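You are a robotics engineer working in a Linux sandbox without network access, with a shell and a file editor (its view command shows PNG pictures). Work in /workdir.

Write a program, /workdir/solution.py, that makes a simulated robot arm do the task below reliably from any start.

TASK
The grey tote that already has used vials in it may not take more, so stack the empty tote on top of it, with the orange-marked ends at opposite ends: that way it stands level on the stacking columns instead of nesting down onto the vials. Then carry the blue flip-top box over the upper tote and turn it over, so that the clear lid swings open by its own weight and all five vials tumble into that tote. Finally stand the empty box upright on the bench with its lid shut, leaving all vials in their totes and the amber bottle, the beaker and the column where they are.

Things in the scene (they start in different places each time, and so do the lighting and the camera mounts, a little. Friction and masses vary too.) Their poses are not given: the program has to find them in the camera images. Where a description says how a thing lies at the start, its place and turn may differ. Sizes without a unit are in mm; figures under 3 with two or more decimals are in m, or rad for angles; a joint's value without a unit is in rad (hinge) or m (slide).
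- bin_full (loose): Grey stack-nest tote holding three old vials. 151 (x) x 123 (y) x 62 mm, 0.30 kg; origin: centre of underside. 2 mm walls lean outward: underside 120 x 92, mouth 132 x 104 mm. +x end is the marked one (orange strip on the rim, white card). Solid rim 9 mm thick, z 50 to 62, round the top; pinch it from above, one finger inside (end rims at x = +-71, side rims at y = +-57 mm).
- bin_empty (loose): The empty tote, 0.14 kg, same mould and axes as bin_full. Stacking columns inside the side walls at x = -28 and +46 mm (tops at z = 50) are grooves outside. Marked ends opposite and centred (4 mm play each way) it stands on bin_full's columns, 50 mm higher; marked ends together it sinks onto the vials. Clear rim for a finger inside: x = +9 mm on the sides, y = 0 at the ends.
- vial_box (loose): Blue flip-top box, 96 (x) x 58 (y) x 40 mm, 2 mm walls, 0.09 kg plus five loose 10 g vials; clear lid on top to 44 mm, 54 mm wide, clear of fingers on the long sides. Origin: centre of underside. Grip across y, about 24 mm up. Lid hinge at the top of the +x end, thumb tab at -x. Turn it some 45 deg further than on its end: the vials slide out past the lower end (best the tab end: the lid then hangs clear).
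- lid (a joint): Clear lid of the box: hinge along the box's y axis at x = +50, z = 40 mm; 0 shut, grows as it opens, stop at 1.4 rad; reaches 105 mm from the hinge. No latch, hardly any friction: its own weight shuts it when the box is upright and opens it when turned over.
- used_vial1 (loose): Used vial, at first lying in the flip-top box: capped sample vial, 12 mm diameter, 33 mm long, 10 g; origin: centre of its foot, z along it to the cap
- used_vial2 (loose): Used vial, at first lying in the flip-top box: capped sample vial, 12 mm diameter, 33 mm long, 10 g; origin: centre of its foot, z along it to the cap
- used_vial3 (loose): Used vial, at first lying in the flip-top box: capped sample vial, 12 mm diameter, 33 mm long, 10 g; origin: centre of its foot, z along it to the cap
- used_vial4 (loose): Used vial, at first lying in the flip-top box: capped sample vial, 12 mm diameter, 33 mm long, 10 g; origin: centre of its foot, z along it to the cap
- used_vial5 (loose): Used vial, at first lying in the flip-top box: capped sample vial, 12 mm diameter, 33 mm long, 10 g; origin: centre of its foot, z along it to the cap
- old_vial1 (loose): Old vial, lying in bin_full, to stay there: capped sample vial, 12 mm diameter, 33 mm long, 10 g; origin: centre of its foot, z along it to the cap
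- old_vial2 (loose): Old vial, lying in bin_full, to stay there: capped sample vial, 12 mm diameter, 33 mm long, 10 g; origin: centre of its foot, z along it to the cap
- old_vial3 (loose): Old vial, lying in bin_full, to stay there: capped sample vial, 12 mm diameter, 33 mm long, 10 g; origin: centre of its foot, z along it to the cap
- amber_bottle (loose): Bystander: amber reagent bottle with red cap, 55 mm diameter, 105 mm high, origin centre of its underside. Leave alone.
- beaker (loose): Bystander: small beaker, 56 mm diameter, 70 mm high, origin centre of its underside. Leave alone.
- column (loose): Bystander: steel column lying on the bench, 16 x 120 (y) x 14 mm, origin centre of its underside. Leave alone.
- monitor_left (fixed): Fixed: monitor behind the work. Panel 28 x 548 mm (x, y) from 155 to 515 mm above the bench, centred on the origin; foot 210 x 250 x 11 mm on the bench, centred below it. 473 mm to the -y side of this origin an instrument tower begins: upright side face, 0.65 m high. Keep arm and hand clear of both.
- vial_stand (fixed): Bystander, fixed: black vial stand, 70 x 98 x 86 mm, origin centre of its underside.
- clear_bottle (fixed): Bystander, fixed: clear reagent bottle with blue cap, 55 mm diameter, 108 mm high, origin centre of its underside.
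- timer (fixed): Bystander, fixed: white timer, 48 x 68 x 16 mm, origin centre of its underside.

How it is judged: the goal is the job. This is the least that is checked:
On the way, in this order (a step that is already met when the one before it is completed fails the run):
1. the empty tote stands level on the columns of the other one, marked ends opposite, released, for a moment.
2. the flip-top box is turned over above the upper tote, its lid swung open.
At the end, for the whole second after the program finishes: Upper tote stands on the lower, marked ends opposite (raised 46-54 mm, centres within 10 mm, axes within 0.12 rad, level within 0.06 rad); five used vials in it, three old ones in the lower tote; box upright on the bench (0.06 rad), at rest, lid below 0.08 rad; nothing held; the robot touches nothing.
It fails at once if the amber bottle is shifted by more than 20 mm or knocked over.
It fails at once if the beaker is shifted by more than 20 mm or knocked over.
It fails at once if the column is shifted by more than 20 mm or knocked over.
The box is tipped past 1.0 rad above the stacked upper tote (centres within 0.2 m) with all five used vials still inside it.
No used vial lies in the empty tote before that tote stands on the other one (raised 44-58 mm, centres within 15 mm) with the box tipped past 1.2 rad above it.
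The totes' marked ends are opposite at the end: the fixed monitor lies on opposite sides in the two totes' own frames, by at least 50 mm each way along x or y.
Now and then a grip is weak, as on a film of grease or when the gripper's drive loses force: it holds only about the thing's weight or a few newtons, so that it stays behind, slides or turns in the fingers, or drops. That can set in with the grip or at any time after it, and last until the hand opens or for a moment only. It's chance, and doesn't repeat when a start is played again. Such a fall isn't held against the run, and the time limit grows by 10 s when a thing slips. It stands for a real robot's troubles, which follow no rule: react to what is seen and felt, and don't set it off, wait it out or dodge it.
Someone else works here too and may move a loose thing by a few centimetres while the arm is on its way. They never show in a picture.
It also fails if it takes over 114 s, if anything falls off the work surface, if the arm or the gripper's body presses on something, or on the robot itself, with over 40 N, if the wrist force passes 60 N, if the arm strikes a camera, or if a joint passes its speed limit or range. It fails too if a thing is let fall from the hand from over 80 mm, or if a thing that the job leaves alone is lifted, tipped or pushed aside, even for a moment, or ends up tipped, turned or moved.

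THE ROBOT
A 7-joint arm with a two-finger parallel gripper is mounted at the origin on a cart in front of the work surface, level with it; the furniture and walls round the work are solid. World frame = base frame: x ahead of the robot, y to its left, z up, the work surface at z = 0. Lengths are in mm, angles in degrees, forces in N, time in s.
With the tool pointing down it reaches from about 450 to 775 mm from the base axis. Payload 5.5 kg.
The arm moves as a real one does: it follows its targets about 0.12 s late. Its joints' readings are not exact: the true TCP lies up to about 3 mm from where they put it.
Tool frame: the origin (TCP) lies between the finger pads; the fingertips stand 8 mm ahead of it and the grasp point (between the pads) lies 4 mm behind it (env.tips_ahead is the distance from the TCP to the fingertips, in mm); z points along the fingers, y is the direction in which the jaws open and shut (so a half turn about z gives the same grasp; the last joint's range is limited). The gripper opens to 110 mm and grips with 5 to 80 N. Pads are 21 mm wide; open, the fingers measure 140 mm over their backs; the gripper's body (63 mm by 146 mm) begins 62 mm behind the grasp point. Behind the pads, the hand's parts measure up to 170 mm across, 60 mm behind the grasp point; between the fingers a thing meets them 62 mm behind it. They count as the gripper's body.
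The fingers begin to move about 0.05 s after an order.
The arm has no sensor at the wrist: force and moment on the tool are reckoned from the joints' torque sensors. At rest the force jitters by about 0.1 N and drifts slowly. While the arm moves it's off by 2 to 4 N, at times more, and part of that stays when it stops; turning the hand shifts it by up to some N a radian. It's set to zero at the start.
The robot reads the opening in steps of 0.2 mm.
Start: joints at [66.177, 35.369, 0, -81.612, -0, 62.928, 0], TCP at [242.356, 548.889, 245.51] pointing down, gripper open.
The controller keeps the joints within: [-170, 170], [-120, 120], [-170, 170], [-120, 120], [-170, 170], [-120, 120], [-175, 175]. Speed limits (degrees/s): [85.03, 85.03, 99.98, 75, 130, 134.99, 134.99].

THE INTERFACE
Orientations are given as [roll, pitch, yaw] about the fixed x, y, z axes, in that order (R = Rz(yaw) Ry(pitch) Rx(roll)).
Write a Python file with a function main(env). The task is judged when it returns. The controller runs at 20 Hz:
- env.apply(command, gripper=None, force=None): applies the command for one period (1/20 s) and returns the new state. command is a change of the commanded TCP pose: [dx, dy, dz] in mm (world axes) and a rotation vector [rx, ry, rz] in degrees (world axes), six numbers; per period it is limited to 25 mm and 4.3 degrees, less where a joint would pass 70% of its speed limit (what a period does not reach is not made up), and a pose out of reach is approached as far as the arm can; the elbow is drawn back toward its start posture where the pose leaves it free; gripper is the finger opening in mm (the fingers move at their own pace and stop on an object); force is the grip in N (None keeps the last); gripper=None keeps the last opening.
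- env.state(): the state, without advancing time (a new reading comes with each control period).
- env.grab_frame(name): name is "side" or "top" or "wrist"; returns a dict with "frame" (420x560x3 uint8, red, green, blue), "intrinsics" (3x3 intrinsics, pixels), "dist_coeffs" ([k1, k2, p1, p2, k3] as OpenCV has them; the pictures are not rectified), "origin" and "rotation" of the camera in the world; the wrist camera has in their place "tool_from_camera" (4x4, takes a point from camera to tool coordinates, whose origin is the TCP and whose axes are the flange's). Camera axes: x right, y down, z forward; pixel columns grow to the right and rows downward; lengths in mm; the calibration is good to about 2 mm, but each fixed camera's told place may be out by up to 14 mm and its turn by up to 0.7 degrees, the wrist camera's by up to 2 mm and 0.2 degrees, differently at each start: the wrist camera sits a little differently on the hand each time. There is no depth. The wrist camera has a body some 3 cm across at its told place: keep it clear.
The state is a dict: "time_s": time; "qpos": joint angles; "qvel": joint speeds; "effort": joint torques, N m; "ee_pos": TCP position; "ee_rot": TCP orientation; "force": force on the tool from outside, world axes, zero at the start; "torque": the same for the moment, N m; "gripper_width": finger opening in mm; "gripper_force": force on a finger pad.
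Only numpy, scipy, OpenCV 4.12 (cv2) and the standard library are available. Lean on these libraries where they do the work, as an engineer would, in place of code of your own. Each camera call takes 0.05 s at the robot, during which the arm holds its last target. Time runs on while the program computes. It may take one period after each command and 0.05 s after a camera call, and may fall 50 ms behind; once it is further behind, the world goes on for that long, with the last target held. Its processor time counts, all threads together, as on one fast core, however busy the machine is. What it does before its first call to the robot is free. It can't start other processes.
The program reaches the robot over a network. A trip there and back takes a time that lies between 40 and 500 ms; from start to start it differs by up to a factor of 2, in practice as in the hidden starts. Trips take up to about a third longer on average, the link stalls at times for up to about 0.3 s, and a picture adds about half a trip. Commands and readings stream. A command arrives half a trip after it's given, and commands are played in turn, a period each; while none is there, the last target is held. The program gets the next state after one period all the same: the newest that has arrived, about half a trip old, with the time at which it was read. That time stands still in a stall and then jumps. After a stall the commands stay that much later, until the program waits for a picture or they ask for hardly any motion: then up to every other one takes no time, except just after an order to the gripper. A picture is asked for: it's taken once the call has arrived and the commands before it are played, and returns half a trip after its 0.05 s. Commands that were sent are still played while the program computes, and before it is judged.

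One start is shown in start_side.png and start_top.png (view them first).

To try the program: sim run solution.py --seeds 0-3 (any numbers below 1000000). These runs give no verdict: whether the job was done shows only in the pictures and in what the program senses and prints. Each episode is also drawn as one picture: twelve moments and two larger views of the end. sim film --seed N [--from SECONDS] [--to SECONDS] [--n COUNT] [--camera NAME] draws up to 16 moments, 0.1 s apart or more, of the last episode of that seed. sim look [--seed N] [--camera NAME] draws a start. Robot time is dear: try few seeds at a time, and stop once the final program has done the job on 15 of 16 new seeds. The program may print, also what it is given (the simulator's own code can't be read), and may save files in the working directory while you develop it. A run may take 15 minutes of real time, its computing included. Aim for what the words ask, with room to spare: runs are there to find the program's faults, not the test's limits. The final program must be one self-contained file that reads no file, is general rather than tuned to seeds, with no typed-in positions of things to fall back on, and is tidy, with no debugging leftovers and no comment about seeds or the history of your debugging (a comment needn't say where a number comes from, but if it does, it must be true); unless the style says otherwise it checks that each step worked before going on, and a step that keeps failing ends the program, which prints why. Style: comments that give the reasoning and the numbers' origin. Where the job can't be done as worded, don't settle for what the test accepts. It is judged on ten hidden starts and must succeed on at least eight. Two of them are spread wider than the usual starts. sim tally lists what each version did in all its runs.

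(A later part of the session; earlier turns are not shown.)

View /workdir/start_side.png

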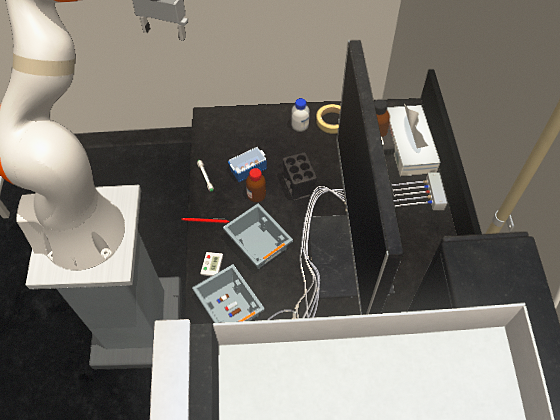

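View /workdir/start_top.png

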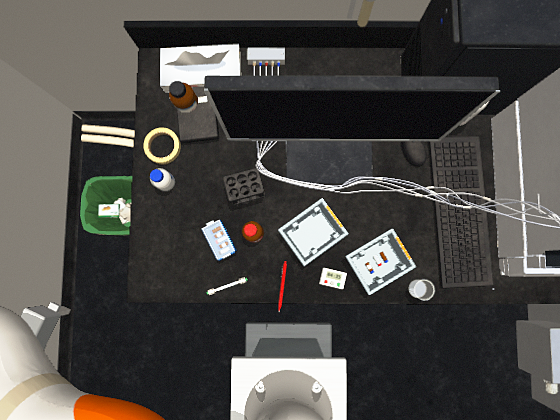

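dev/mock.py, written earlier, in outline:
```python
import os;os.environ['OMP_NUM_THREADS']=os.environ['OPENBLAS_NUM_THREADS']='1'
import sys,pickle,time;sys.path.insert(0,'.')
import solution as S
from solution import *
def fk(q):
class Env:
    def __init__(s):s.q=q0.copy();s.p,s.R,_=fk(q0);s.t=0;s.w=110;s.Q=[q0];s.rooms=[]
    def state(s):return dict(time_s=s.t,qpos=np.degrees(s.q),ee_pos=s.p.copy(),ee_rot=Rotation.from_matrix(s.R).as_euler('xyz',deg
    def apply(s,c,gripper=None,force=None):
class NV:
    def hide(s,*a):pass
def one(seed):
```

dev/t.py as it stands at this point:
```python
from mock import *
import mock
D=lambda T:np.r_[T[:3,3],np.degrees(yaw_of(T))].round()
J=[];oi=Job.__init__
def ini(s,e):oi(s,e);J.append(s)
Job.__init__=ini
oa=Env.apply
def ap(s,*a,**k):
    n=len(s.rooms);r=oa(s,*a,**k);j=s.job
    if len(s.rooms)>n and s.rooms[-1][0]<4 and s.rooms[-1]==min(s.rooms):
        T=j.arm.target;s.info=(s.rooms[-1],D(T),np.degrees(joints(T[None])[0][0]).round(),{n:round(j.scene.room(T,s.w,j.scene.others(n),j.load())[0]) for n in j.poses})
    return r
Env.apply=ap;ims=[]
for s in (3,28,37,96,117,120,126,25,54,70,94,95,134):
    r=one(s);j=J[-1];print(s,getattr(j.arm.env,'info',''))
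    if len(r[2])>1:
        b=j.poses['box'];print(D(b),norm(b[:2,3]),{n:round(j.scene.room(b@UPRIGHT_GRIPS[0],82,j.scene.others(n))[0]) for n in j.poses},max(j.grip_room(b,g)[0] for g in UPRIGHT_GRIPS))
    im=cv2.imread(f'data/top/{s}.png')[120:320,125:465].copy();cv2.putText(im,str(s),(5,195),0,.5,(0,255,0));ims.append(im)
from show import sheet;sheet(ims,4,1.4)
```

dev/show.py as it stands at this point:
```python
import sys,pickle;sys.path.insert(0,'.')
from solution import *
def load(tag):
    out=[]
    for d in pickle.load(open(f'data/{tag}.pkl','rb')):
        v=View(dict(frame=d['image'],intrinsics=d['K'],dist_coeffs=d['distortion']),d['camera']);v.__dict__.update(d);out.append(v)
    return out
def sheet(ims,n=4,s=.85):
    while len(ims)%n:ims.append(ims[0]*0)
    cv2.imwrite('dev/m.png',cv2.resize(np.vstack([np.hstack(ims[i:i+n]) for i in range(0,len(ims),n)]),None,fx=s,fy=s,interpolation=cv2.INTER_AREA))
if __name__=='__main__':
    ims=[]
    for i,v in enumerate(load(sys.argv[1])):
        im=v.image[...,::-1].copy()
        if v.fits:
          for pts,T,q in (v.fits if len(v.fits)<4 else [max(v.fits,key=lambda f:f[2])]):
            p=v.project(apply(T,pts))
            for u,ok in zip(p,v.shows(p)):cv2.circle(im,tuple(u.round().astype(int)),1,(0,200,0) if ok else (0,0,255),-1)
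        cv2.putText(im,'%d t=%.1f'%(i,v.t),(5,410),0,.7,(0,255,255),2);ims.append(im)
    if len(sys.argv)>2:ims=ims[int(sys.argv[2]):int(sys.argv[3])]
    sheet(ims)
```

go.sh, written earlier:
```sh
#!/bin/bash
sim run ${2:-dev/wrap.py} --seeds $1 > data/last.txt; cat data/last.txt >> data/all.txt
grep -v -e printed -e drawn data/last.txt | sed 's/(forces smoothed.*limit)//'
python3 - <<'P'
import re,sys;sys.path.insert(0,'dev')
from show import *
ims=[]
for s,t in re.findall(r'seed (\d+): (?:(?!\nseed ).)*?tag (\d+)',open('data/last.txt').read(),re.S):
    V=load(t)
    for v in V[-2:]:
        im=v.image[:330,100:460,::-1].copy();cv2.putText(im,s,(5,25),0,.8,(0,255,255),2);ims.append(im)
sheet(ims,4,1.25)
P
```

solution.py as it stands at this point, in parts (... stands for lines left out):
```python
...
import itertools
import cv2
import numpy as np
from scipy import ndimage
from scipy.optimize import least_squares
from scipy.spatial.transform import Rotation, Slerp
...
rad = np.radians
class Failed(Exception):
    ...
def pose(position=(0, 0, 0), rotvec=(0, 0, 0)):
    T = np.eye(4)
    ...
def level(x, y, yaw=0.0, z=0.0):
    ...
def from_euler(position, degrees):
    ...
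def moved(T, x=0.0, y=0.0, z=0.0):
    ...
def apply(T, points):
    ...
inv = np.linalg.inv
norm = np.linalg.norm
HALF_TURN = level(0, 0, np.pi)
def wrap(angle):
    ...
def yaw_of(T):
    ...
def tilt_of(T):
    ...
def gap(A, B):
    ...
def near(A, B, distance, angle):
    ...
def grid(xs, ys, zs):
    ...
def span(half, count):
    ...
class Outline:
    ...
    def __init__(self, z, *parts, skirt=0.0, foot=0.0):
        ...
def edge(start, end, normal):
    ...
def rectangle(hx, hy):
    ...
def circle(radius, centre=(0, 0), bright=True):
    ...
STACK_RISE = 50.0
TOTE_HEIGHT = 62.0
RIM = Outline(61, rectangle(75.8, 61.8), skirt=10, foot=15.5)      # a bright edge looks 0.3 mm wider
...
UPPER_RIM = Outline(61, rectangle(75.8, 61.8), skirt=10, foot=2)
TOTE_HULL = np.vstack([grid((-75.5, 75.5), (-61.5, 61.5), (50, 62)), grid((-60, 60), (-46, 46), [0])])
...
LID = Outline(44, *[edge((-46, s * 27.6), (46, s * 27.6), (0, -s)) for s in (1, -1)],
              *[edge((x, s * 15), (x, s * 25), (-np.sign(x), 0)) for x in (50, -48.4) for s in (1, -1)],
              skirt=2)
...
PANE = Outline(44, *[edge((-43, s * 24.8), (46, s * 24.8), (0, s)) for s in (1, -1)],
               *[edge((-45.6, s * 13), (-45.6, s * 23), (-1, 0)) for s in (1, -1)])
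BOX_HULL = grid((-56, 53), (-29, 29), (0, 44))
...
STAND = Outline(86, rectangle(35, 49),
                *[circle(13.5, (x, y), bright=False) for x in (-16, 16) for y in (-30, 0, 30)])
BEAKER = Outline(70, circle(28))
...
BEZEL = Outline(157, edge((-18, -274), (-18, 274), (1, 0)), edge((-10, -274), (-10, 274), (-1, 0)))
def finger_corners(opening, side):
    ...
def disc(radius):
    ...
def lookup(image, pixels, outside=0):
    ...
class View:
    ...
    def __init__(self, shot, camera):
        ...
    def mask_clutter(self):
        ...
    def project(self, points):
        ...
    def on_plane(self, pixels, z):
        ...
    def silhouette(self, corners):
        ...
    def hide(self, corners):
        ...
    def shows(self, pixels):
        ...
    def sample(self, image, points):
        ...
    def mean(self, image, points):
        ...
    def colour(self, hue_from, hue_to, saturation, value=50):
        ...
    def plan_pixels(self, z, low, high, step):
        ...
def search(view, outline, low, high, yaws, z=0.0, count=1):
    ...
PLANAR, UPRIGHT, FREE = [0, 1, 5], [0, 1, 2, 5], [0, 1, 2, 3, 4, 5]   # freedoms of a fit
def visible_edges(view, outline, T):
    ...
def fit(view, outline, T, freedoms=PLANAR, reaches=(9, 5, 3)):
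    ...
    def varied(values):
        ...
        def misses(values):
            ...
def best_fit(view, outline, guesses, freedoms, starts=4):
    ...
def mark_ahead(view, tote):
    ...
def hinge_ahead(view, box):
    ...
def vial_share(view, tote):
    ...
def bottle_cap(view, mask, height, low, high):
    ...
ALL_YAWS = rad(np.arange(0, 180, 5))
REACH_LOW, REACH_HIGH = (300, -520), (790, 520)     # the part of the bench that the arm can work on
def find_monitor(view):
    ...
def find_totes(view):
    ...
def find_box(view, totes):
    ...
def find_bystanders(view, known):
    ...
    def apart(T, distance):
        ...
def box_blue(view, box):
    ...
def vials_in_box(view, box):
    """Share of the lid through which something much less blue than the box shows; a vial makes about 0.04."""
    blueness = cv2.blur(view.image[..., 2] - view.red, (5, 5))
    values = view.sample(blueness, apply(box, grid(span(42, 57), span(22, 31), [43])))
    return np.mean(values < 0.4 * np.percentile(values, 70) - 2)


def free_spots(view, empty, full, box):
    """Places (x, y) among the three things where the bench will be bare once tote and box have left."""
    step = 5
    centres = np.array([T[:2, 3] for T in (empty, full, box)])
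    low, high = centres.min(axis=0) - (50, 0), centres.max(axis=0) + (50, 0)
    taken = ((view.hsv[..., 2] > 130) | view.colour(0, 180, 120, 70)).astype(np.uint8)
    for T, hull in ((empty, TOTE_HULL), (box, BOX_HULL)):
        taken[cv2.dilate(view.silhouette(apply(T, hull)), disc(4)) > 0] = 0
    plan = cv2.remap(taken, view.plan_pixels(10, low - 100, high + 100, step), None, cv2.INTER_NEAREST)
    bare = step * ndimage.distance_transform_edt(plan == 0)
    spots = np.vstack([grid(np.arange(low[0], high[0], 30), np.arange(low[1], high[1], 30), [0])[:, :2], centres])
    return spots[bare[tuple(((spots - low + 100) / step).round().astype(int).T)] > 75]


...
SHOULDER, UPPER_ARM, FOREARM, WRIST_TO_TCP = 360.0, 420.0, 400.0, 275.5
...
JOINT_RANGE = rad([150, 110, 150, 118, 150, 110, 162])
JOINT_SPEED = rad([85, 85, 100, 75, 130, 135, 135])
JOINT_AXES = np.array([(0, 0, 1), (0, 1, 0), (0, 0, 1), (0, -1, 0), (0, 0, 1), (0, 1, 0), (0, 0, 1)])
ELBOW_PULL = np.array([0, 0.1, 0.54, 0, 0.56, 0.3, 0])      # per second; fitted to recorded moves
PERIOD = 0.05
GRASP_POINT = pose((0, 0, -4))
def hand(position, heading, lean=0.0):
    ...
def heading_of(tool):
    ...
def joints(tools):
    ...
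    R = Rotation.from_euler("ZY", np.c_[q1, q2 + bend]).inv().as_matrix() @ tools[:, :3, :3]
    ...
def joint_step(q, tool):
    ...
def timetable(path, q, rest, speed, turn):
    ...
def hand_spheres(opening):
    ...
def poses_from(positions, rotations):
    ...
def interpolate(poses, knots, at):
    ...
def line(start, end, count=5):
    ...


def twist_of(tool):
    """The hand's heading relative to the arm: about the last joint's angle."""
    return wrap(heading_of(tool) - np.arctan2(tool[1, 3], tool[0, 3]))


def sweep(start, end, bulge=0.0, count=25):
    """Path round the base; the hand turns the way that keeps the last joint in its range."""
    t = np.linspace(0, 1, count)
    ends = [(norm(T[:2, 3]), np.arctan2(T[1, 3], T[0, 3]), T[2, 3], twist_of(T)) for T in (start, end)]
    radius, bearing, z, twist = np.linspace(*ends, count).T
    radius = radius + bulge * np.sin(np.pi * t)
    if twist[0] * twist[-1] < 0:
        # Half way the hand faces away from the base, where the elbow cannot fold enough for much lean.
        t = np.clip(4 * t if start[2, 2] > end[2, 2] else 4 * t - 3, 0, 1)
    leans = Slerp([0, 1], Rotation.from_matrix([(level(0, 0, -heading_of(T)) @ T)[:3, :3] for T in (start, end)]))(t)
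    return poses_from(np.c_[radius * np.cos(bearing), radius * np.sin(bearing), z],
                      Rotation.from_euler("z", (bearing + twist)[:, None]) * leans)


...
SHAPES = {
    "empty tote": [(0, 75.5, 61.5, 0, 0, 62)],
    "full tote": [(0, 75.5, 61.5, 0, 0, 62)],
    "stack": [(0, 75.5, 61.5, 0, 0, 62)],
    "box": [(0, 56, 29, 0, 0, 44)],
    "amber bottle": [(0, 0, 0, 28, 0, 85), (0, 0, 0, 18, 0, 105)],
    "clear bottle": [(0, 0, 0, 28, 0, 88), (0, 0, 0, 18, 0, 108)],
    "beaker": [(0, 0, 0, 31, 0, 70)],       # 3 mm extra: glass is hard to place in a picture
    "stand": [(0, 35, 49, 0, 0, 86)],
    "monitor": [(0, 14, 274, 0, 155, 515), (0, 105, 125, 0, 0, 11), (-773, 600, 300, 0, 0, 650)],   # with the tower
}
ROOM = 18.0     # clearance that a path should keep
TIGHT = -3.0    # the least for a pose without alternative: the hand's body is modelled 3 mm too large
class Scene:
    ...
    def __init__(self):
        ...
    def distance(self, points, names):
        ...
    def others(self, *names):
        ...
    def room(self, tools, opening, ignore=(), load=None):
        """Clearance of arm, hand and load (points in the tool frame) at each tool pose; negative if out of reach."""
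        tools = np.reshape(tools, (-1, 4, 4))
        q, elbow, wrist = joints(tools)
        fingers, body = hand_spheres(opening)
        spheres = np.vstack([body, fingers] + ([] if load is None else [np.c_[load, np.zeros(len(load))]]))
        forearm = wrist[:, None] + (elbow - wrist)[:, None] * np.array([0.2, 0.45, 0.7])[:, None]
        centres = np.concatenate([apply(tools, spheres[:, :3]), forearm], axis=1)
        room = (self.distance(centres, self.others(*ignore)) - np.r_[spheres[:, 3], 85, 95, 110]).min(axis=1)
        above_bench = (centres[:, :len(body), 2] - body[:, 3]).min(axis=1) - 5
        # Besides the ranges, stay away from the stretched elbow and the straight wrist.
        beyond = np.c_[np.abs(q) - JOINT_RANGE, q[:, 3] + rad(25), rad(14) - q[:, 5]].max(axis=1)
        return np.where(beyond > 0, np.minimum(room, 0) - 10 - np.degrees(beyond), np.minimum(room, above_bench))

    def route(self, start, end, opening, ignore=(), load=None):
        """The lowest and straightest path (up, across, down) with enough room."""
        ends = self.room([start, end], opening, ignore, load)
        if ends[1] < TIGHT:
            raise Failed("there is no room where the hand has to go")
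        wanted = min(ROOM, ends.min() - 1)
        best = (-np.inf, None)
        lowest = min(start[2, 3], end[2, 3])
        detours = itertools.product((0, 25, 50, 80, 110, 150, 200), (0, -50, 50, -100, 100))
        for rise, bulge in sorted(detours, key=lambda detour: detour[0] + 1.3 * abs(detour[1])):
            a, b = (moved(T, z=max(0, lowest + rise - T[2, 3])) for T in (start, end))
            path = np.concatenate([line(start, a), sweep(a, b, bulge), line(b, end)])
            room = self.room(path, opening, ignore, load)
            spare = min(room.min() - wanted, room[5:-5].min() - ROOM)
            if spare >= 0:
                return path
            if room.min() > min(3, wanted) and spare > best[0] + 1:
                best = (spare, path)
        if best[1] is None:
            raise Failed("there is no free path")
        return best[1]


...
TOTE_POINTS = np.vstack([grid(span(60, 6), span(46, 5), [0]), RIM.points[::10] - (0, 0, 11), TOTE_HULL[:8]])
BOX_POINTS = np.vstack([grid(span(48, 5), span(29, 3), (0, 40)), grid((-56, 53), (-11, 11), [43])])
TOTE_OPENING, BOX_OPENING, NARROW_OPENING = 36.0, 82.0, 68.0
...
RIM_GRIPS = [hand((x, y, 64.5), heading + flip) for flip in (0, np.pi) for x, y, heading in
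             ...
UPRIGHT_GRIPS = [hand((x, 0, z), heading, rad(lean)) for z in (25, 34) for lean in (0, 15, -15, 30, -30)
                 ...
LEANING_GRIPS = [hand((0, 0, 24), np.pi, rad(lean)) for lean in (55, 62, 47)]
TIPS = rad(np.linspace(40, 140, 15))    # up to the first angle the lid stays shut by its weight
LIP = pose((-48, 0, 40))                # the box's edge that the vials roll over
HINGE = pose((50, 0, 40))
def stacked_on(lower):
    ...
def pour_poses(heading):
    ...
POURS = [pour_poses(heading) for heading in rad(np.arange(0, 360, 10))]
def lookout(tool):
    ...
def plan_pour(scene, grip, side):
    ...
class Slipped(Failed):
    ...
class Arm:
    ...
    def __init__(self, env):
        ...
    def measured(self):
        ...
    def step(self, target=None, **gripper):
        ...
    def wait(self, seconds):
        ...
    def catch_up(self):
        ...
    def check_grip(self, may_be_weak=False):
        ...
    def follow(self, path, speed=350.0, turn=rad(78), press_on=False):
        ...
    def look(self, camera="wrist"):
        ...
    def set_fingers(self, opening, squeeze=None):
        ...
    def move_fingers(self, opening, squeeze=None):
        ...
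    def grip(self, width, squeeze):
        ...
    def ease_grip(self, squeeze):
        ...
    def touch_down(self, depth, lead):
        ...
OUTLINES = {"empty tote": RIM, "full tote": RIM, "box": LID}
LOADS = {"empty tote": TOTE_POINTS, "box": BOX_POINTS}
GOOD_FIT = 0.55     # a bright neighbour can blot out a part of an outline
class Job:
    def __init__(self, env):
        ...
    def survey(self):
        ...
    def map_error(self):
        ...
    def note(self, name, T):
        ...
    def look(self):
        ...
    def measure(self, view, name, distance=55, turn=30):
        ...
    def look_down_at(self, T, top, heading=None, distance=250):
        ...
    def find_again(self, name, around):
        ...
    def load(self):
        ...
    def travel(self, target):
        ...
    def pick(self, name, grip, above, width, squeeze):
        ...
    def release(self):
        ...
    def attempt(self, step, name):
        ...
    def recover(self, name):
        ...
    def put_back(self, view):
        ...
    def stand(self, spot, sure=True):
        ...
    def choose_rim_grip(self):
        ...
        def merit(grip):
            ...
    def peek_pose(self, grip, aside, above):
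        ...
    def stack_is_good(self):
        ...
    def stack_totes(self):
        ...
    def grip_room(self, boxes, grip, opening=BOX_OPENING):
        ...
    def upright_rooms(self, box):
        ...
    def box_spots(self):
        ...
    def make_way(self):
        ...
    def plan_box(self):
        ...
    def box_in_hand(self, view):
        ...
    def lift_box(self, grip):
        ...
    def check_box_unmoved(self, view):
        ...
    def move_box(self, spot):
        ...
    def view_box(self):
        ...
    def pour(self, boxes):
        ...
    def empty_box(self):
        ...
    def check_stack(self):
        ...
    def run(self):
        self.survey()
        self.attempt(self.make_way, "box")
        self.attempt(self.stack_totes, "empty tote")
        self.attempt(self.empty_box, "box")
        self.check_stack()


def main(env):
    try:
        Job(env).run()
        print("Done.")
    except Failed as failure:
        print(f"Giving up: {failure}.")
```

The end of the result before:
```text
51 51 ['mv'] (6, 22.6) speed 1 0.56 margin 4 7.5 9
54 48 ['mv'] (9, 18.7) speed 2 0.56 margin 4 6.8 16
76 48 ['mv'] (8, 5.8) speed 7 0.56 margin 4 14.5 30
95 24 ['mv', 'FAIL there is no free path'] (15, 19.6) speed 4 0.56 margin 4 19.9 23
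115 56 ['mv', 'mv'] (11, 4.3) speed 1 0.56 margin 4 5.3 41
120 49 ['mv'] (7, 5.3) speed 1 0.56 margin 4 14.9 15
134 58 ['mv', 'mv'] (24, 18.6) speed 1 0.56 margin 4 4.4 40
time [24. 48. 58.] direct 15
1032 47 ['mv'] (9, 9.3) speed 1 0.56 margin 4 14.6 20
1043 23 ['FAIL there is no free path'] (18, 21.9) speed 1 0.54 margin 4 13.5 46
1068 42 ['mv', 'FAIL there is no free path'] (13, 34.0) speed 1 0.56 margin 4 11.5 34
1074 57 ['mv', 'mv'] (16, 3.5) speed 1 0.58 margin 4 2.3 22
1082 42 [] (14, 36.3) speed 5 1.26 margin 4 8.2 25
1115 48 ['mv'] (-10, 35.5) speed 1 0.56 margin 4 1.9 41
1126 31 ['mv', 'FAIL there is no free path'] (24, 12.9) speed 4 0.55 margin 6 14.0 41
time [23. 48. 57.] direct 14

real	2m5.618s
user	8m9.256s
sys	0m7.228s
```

```bash
cd /workdir; cat > dev/t.py <<'E'
from mock import *
D=lambda T:np.r_[T[:3,3],np.degrees([heading_of(T),twist_of(T),np.pi-tilt_of(T)])].round()
o=Scene.route
def route(s,a,b,op,ig=(),ld=None):
    try:
        p=o(s,a,b,op,ig,ld);q=np.degrees(joints(p)[0])
        if q[:,5].min()<22 or q[:,3].min()<-117:print(' tight',D(a),D(b),q[:,5].min(),q[:,3].min())
        return p
    except Failed:
        print(D(a),D(b));p=sweep(moved(a,z=max(0,b[2,3]-a[2,3])),moved(b,z=max(0,a[2,3]-b[2,3])),0,9);p=np.array([a,*p,b]);print(np.c_[np.degrees(joints(p)[0]),s.room(p,op,ig,ld),s.room(p,op,s.others('monitor'),ld)].round());raise
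Scene.route=route
for s in (95,1043,1068,1126,1082,1115):print(one(s))
E
python3 dev/t.py
```

```text
[635. 265.  46.  -4. -26.  15.] [487. -95.  46. 120. 131.  15.]
[[  20.   71.    0.  -46.    6.   77.   22.   15.   15.]
 [  20.   71.    0.  -46.    6.   77.   22.   15.   15.]
 [  18.   68.    0.  -52.    2.   75.    5.  -17.  -17.]
 [  16.   65.    0.  -60.   -3.   70.  -10.  -34.  -34.]
 [  13.   61.    0.  -68.   -8.   64.  -25.  -25.  -20.]
 [  11.   57.    0.  -77.  -13.   57.  -39.  -37.   12.]
 [   8.   53.    0.  -87.  -18.   49.  -52.  -33.   40.]
 [   5.   49.    0.  -96.  -24.   40.  -65.  -10.   60.]
 [   1.   45.    0. -105.  -30.   30.  -78.   -2.   77.]
 [  -4.   42.   -0. -113.  -37.   21.  -90.   29.   91.]
 [  -4.   42.   -0. -113.  -37.   21.  -90.   29.   91.]]
(95, 24, ['mv', 'FAIL there is no free path'], (15, 19.6), 'speed', np.int64(4), np.float64(0.56), 'margin', np.int64(4), np.float64(19.9), 23)
[ 525. -273.   47.   58.   86.   55.] [574. 281. 188. 168. 142.  15.]
[[ -49.   66.   -0.  -78.   56.   71. -144.   30.   30.]
 [ -49.   51.   -0.  -82.   54.   77. -135.   30.   30.]
 [ -40.   52.   -0.  -77.   46.   79. -133.   81.   81.]
 [ -31.   53.   -0.  -72.   40.   82. -132.   68.   68.]
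 [ -22.   54.   -0.  -67.   34.   83. -133.    6.    6.]
 [ -13.   55.   -0.  -64.   28.   85. -134.  -38.  -38.]
 [  -4.   55.   -0.  -61.   22.   85. -137.  -61.  -61.]
 [   5.   54.    0.  -60.   17.   84. -140.  -63.  -63.]
 [  14.   54.    0.  -61.   13.   82. -144.  -42.  -42.]
 [  22.   52.    0.  -62.    9.   78. -148.   30.   48.]
 [  22.   52.    0.  -62.    9.   78. -148.   30.   48.]]
(1043, 23, ['FAIL there is no free path'], (18, 21.9), 'speed', np.int64(1), np.float64(0.54), 'margin', np.int64(4), np.float64(13.5), 46)
[566. 303. 169. 165. 136.  15.] [ 524. -227.   47.  105.  128.   55.]
[[  24.   53.    0.  -63.   10.   76. -144.   12.   73.]
 [  24.   53.    0.  -63.   10.   76. -144.   12.   73.]
 [  16.   55.    0.  -61.   13.   80. -145.  -19.  -19.]
 [   9.   56.    0.  -59.   15.   84. -145.  -63.  -63.]
 [   1.   58.    0.  -58.   18.   89. -146.  -78.  -78.]
 [  -7.   60.   -0.  -56.   21.   92. -146.  -78.  -78.]
 [ -15.   62.   -0.  -55.   23.   96. -146.  -64.  -64.]
 [ -22.   63.   -0.  -54.   26.  100. -146.  -37.  -37.]
 [ -30.   65.   -0.  -54.   29.  103. -147.    4.    4.]
 [ -37.   67.   -0.  -53.   31.  106. -147.   52.   52.]
 [ -37.   79.   -0.  -48.   31.  100. -150.   52.   52.]]
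(1068, 42, ['mv', 'FAIL there is no free path'], (13, 34.0), 'speed', np.int64(1), np.float64(0.56), 'margin', np.int64(4), np.float64(11.5), 34)
[ 500. -227.   47.  120.  144.   55.] [621. 298. 191. 169. 144.  15.]
[[ -35.   80.   -0.  -44.   22.  107. -158.   30.   30.]
 [ -35.   67.   -0.  -49.   23.  114. -155.  -14.  -14.]
 [ -28.   66.   -0.  -48.   21.  111. -154.  -35.  -35.]
 [ -21.   65.   -0.  -47.   20.  108. -154.  -64.  -64.]
 [ -14.   64.   -0.  -46.   18.  105. -153.  -92.  -92.]
 [  -6.   63.   -0.  -46.   16.  102. -152. -103. -103.]
 [   1.   62.    0.  -46.   15.   98. -152.  -99.  -99.]
 [   8.   62.    0.  -46.   13.   94. -151. -105. -105.]
 [  15.   61.    0.  -46.   10.   90. -150.  -52.  -52.]
 [  22.   60.    0.  -46.    8.   86. -148.   34.   43.]
 [  22.   60.    0.  -46.    8.   86. -148.   34.   43.]]
(1126, 31, ['mv', 'FAIL there is no free path'], (24, 12.9), 'speed', np.int64(4), np.float64(0.55), 'margin', np.int64(6), np.float64(14.0), 41)
 tight [ 619. -335.  134.   -1.   27.    0.] [ 647. -335.   70.   -1.   26.   55.] 20.48070794764734 -95.55133121527564
 tight [ 647. -335.   73.   -1.   26.   55.] [ 619. -335.  134.   -2.   27.    0.] 20.513681033239322 -95.69463161782582
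(1082, 42, [], (14, 36.3), 'speed', np.int64(5), np.float64(1.26), 'margin', np.int64(4), np.float64(8.2), 25)
 tight [607. 103.  55.   1.  -8.  15.] [528.  25.  55. 105. 102.  15.] 21.49713891774228 -100.38686595067168
(1115, 48, ['mv'], (-10, 35.5), 'speed', np.int64(1), np.float64(0.56), 'margin', np.int64(4), np.float64(1.9), 41)
```

```bash
cd /workdir; python3 - <<'E'
exec(open('dev/ed.py').read())
R("def sweep(start, end, bulge=0.0, count=25):","def sweep(start, end, lane=None, count=31):")
R('''"""Path round the base; the hand turns the way that keeps the last joint in its range."""''','''"""Path round the base, for the most part at the radius lane if one is given.
    The hand turns the way that keeps the last joint in its range."""''')
R('''    radius = radius + bulge * np.sin(np.pi * t)
''','''    if lane is not None:
        radius = radius + (lane - radius) * (1 - (2 * t - 1) ** 6)
''')
R('''        detours = itertools.product((0, 25, 50, 80, 110, 150, 200), (0, -50, 50, -100, 100))
        for rise, bulge in sorted(detours, key=lambda detour: detour[0] + 1.3 * abs(detour[1])):
''','''        middle = (norm(start[:2, 3]) + norm(end[:2, 3])) / 2
        detours = itertools.product((0, 25, 50, 80, 110, 150, 200), (0, -40, 40, -80, 80, -125, -170))
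        for rise, aside in sorted(detours, key=lambda detour: detour[0] + 1.3 * abs(detour[1])):
''')
R("sweep(a, b, bulge)","sweep(a, b, middle + aside if aside else None)")
R("rad(14) - q","rad(18) - q")
R('''def free_spots(''','''def vials_in_tote(view, tote):
    """How many vials show in a tote, by their blue, red and black caps."""
    inside = view.silhouette(apply(tote, grid((-62, 62), (-48, 48), (5, 50)))) > 0
    value = cv2.blur(view.hsv[..., 2], (3, 3))
    blue, red = view.colour(105, 130, 110, 30), view.colour(-10, 4, 110, 40)
    black = (value < 0.72 * np.percentile(value[inside], 10)) & (cv2.blur(view.hsv[..., 1], (3, 3)) < 70)
    pixel = ((view.camera[2, 3] - tote[2, 3] - 10) / view.K[0, 0]) ** 2     # in square mm
    count = 0
    for mask in (blue, red, black):
        mask = cv2.morphologyEx((mask & inside).astype(np.uint8), cv2.MORPH_OPEN, disc(1))
        areas = cv2.connectedComponentsWithStats(mask)[2][1:, cv2.CC_STAT_AREA] * pixel
        count += sum(max(1, round(area / 90)) for area in areas if area > 15)      # a whole cap shows about 90
    return count


def free_spots(''')
R('''        self.attempt(self.empty_box, "box")
        self.check_stack()
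''','''        self.attempt(self.empty_box, "box")
        count = vials_in_tote(self.check_stack(), self.poses["empty tote"])
        print(f"The totes are stacked and the box is empty; {count} of its 5 vials show in the upper tote.")
''')
R('''        print("Done.")
''','')
W()
E
cat > dev/t.py <<'E'
from mock import *
for s in (95,1043,1068,1126,1082,1115):print(one(s))
E
python3 dev/t.py; dev/go.sh 2,4,5,8,25,39,54,126
```

View /workdir/dev/m.png

```text
(95, 53, ['mv'], (11, 24.6), 'speed', np.int64(4), np.float64(0.72), 'margin', np.int64(4), np.float64(2.2), 23)
(1043, 44, [], (15, 38.8), 'speed', np.int64(4), np.float64(0.61), 'margin', np.int64(4), np.float64(8.6), 46)
(1068, 53, ['mv'], (21, 21.3), 'speed', np.int64(4), np.float64(0.61), 'margin', np.int64(4), np.float64(11.5), 34)
(1126, 53, ['mv'], (9, 44.6), 'speed', np.int64(4), np.float64(0.79), 'margin', np.int64(6), np.float64(12.3), 41)
(1082, 42, [], (14, 36.3), 'speed', np.int64(4), np.float64(0.58), 'margin', np.int64(4), np.float64(8.2), 25)
(1115, 48, ['mv'], (-10, 35.5), 'speed', np.int64(1), np.float64(0.56), 'margin', np.int64(4), np.float64(1.9), 41)
seed 2: ran (52.03 s, 8.34 s of it while the program computed)
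  peaks : {'wrist_N': 31.71, 'joint_speed': 0.54}; upsets: ['bin_empty was moved 19 mm at 4.4 s']
    23.4 s: the box is not where it was
    30.9 s: the box is not where it was
    38.3 s: the box is not where it was
    45.7 s: the box is not where it was
    Giving up: handling the box keeps failing.
    tag 39699 ended at 50.6583
seed 4: ran (85.62 s, 4.36 s of it while the program computed)
  peaks : {'wrist_N': 29.65, 'joint_speed': 0.56}
    9.0 s: the grip is down to 11.9 N
    12.3 s: the empty tote is not where it was
    50.7 s: the grip is down to 18.4 N
    The totes are stacked and the box is empty; 5 of its 5 vials show in the upper tote.
    tag 40754 ended at 84.1417
seed 5: ran (66.21 s, 2.97 s of it while the program computed)
  peaks : {'wrist_N': 32.28, 'joint_speed': 0.62}
    The totes are stacked and the box is empty; 5 of its 5 vials show in the upper tote.
    tag 38447 ended at 64.775
seed 8: ran (45.82 s, 2.62 s of it while the program computed)
  peaks : {'wrist_N': 20.66, 'joint_speed': 0.57}; upsets: ['bin_empty was moved 16 mm at 5.3 s']
    The totes are stacked and the box is empty; 5 of its 5 vials show in the upper tote.
    tag 38317 ended at 44.4333
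seed 25: ran (54.85 s, 8.33 s of it while the program computed)
  peaks : {'wrist_N': 17.71, 'joint_speed': 0.55}
    23.2 s: the box is not where it was
    31.6 s: the box is not where it was
    40.1 s: the box is not where it was
    48.4 s: the box is not where it was
    Giving up: handling the box keeps failing.
    tag 38753 ended at 53.4333
seed 39: ran (60.06 s, 2.96 s of it while the program computed)
  peaks : {'wrist_N': 19.97, 'joint_speed': 0.56}
    The totes are stacked and the box is empty; 5 of its 5 vials show in the upper tote.
    tag 39557 ended at 58.6333
seed 54: ran (63.81 s, 3.34 s of it while the program computed)
  peaks : {'wrist_N': 34.63, 'joint_speed': 0.51}; upsets: ['bin_empty was moved 30 mm at 4.2 s']
    25.8 s: the box has moved in the fingers
    36.3 s: the box has moved in the fingers
    46.6 s: the box has moved in the fingers
    57.0 s: the box has moved in the fingers
    Giving up: handling the box keeps failing.
    tag 40070 ended at 62.3167
seed 126: ran (67.88 s, 3.07 s of it while the program computed)
  peaks : {'wrist_N': 23.0, 'joint_speed': 0.69}; upsets: ['bin_empty was moved 18 mm at 4.4 s']
    The totes are stacked and the box is empty; 5 of its 5 vials show in the upper tote.
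    tag 41681 ended at 66.4417
8 run
```

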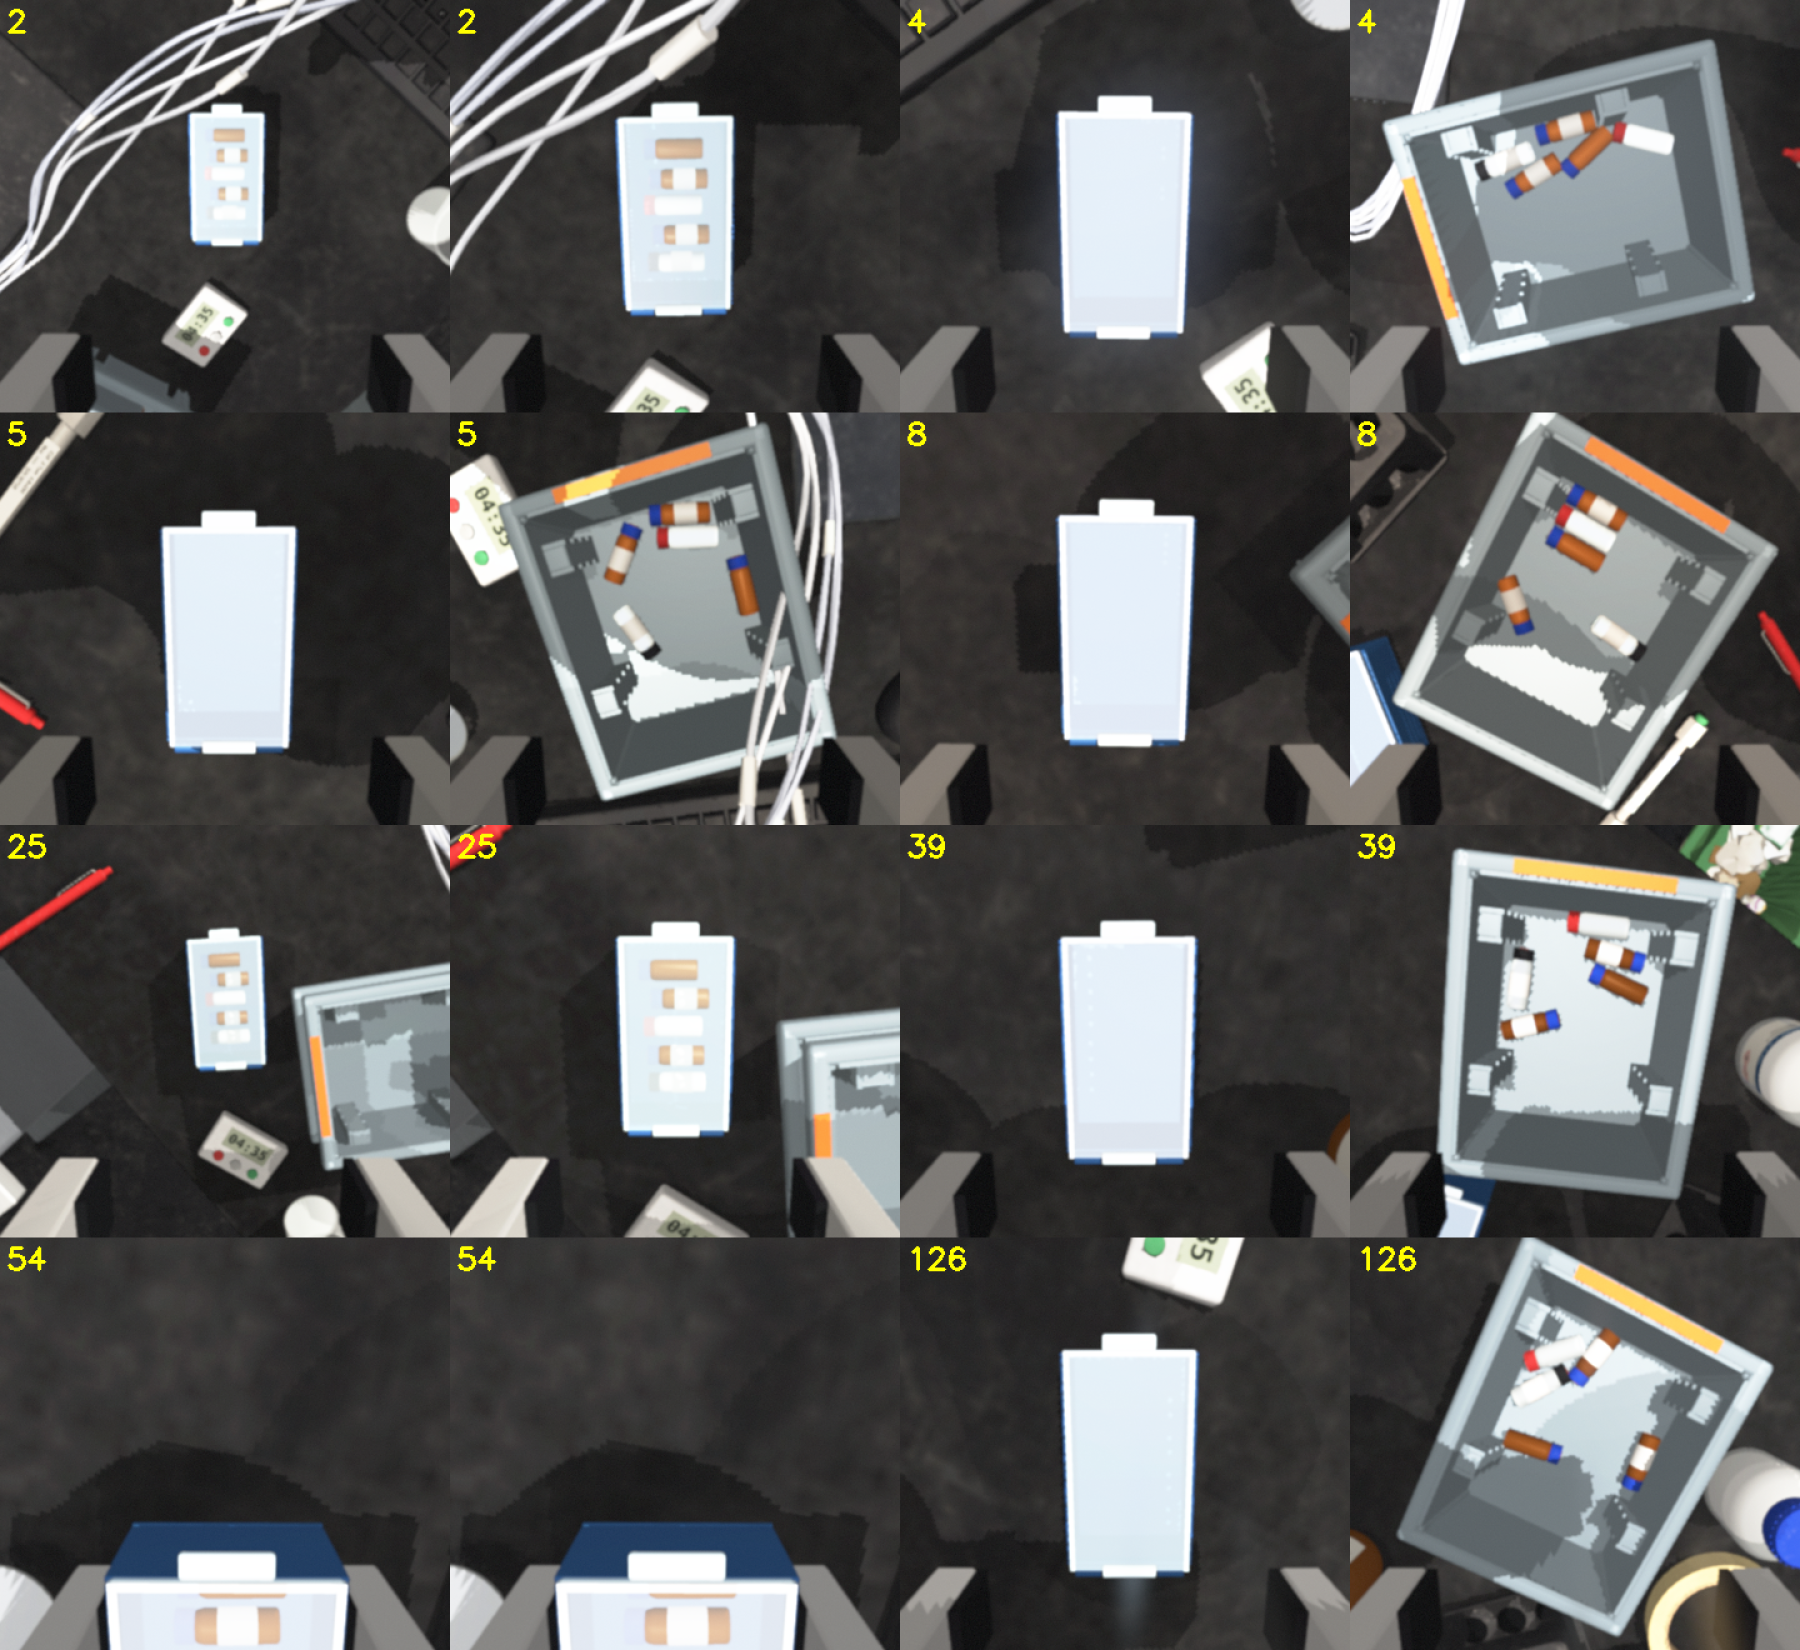

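```bash
cd /workdir; for t in 39699 38753 40070; do grep -B9 -m1 '###' data/$t.log|cut -c1-120; echo; done; sed -n 10,32p data/40754.log|cut -c1-120; grep -h touch_down data/{38447,40070,39699,40754}.log
cat > dev/t.py <<'E'
from show import *
ims=[]
for tag,t in((39699,23.3),(38753,23.1),(40070,25.6),(40754,12.2)):
    v=min(load(tag),key=lambda v:abs(v.t-t));im=v.image[...,::-1].copy();ims.append(im.copy());im[v.solid==0]//=4;im[v.hidden>0,2]=200;ims.append(im)
    pts,T,q=v.fits[0]
    for u in v.project(apply(T,pts)):cv2.circle(im,tuple(u.round().astype(int)),1,(0,200,0),-1)
sheet(ims)
E
python3 dev/t.py
```

View /workdir/dev/m.png

```text
  22.1    fit (535.0 -273.3 0.0 y132.3 t0.0) 0.000
  22.2 plan_pour -> 35.104 . 
  22.2 plan_pour -> 35.104 . 
  22.2 plan_box -> (-3.3 0.0 21.7 y-0.0 t125.0) . (461.2 106.0 0.0 y105.0 t0.0) 
  23.4 look 7 [-22.  51.  -8. -84.   9.  46.  14.] [-3.7 -0.8  1.2] 82.038 0.0
  23.4    fit (541.9 -280.5 0.0 y132.5 t0.0) 0.500
  23.5    fit (541.9 -280.5 0.0 y132.5 t0.0) 0.500
  23.5    fit (538.0 -276.3 0.0 y132.4 t0.0) 0.000
  23.5    fit (560.8 -301.2 0.0 y132.4 t0.0) 0.000
  23.5 ### 23.4 s: the box is not where it was

  21.1    fit (432.0 -129.5 0.0 y55.3 t0.0) 1.000
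  21.3 plan_pour -> 35.413 . 
  21.3 plan_pour -> 35.413 . 
  21.3 plan_box -> (-3.3 0.0 21.7 y-0.0 t125.0) . (502.9 34.9 0.0 y75.0 t0.0) 
  23.2 look 7 [   9.   48.  -11. -100.  -21.   53.  -40.] [-0.8  1.3  1.4] 68.00200000000001 0.0
  23.2    fit (435.1 -124.5 0.0 y-124.6 t0.0) 0.000
  23.3    fit (435.5 -123.9 0.0 y-124.6 t0.0) 0.000
  23.3    fit (427.9 -135.0 0.0 y-124.6 t0.0) 0.000
  23.3    fit (446.7 -107.8 0.0 y-124.6 t0.0) 0.000
  23.3 ### 23.2 s: the box is not where it was

  23.3    fit (445.1 -344.3 0.0 y-168.7 t0.0) 1.000
  24.8 pick box -> None 
  25.8 look 8 [-34.  50.  -2. -89.   2.  40. -49.] [-3.4  2.2 -2.7] 57.838 40.0
  25.8    fit (445.1 -344.3 25.0 y-168.7 t0.0) 0.000
  25.9    fit (418.9 -349.6 24.3 y-168.7 t30.0) 0.000
  25.9    fit (419.7 -349.4 21.2 y-168.7 t25.0) 0.000
  25.9    fit (426.0 -348.1 67.2 y-168.7 t80.0) 0.000
  25.9    fit (428.1 -347.7 69.7 y-168.7 t85.0) 0.000
  25.9 box_in_hand -> None 
  25.9 ### 25.8 s: the box has moved in the fingers

   8.8 pick empty tote -> None 
   9.0 ### 9.0 s: the grip is down to 11.9 N
   9.6 look 3 [ 25.  58.  -8. -70.   8.  52. 142.] [7.8 2.6 0.9] 9.68 59.8
  10.9 release -> None 
  12.3 look 4 [ 28.  48.  -3. -68.   3.  63. 151.] [ 8.3  4.3 -0.8] 36.058 0.0
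  12.3    fit (588.8 275.3 2.9 y-126.5 t0.0) 0.500
  12.3    fit (588.8 275.3 2.9 y-126.5 t0.0) 0.500
  12.3    fit (564.6 246.5 2.9 y-126.8 t0.0) 0.417
  12.3    fit (567.2 291.3 2.9 y-126.5 t0.0) 0.276
  12.3 ### 12.3 s: the empty tote is not where it was
  14.1 look 5 [ 27.  41.  -2. -59.   2.  80. 153.] [ 8.   4.1 -1. ] 36.058 0.0
  14.3    fit (587.9 275.9 -2.8 y53.3 t0.3) 1.000
  14.3    fit (570.0 253.0 -2.8 y53.4 t1.1) 0.328
  14.3    fit (608.6 264.7 -5.1 y53.1 t3.8) 0.229
  14.5    fit (606.5 270.2 24.4 y143.3 t0.9) 0.500
  14.5    fit (576.1 290.2 26.3 y143.2 t1.3) 0.500
  14.6    fit (621.5 255.5 26.5 y143.4 t2.1) 0.250
  16.6 look 6 [ 27.  49.  -1. -68.   1.  63. 154.] [6.9 3.1 0.9] 36.058 0.0
  16.7    fit (588.0 275.9 -2.0 y53.4 t0.6) 1.000
  16.7    fit (566.6 247.3 -2.4 y53.3 t0.5) 0.603
  16.8    fit (614.8 299.3 2.1 y53.4 t9.3) 0.098
  16.9    fit (588.0 275.9 -2.0 y53.4 t0.5) 1.000
  17.0    fit (577.4 291.6 13.6 y143.3 t0.1) 0.458
  17.7 touch_down -> True (array([ 506.4, -281.2,  110.6]), array([-0.1, -3.8, 15.9]))
  31.1 touch_down -> True (array([479.6, 110.5,  20.8]), array([-4.5, -2.9, 19. ]))
  59.6 touch_down -> True (array([477.3, 113.7,  21.6]), array([  1.7, -10.7,  19. ]))
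  16.4 touch_down -> True (array([435.3, 299.4, 110.6]), array([-3.5, -2. , 13.3]))
  29.9 touch_down -> True (array([ 472.6, -338.8,   20.9]), array([-6.3,  5.5, 21.6]))
  40.3 touch_down -> True (array([ 472.6, -339.2,   20.2]), array([-4.8,  4.9, 19.4]))
  50.6 touch_down -> True (array([ 472.4, -339.5,   19.7]), array([-5.2,  6. , 21.3]))
  61.1 touch_down -> True (array([ 472.1, -339.8,   19.8]), array([-5.9,  4.7, 20.3]))
  17.9 touch_down -> True (array([497.5, -92.9, 110.4]), array([-4.7, -3.1, 14.1]))
  31.6 touch_down -> True (array([543.3, 106. , 110.2]), array([-3.7,  4.1, 12.8]))
  44.6 touch_down -> True (array([ 490.6, -319. ,   20.4]), array([ 3.2,  7.9, 22.5]))
  78.6 touch_down -> True (array([ 486.8, -322.1,   21.6]), array([ 7.4,  8.4, 16.7]))
```

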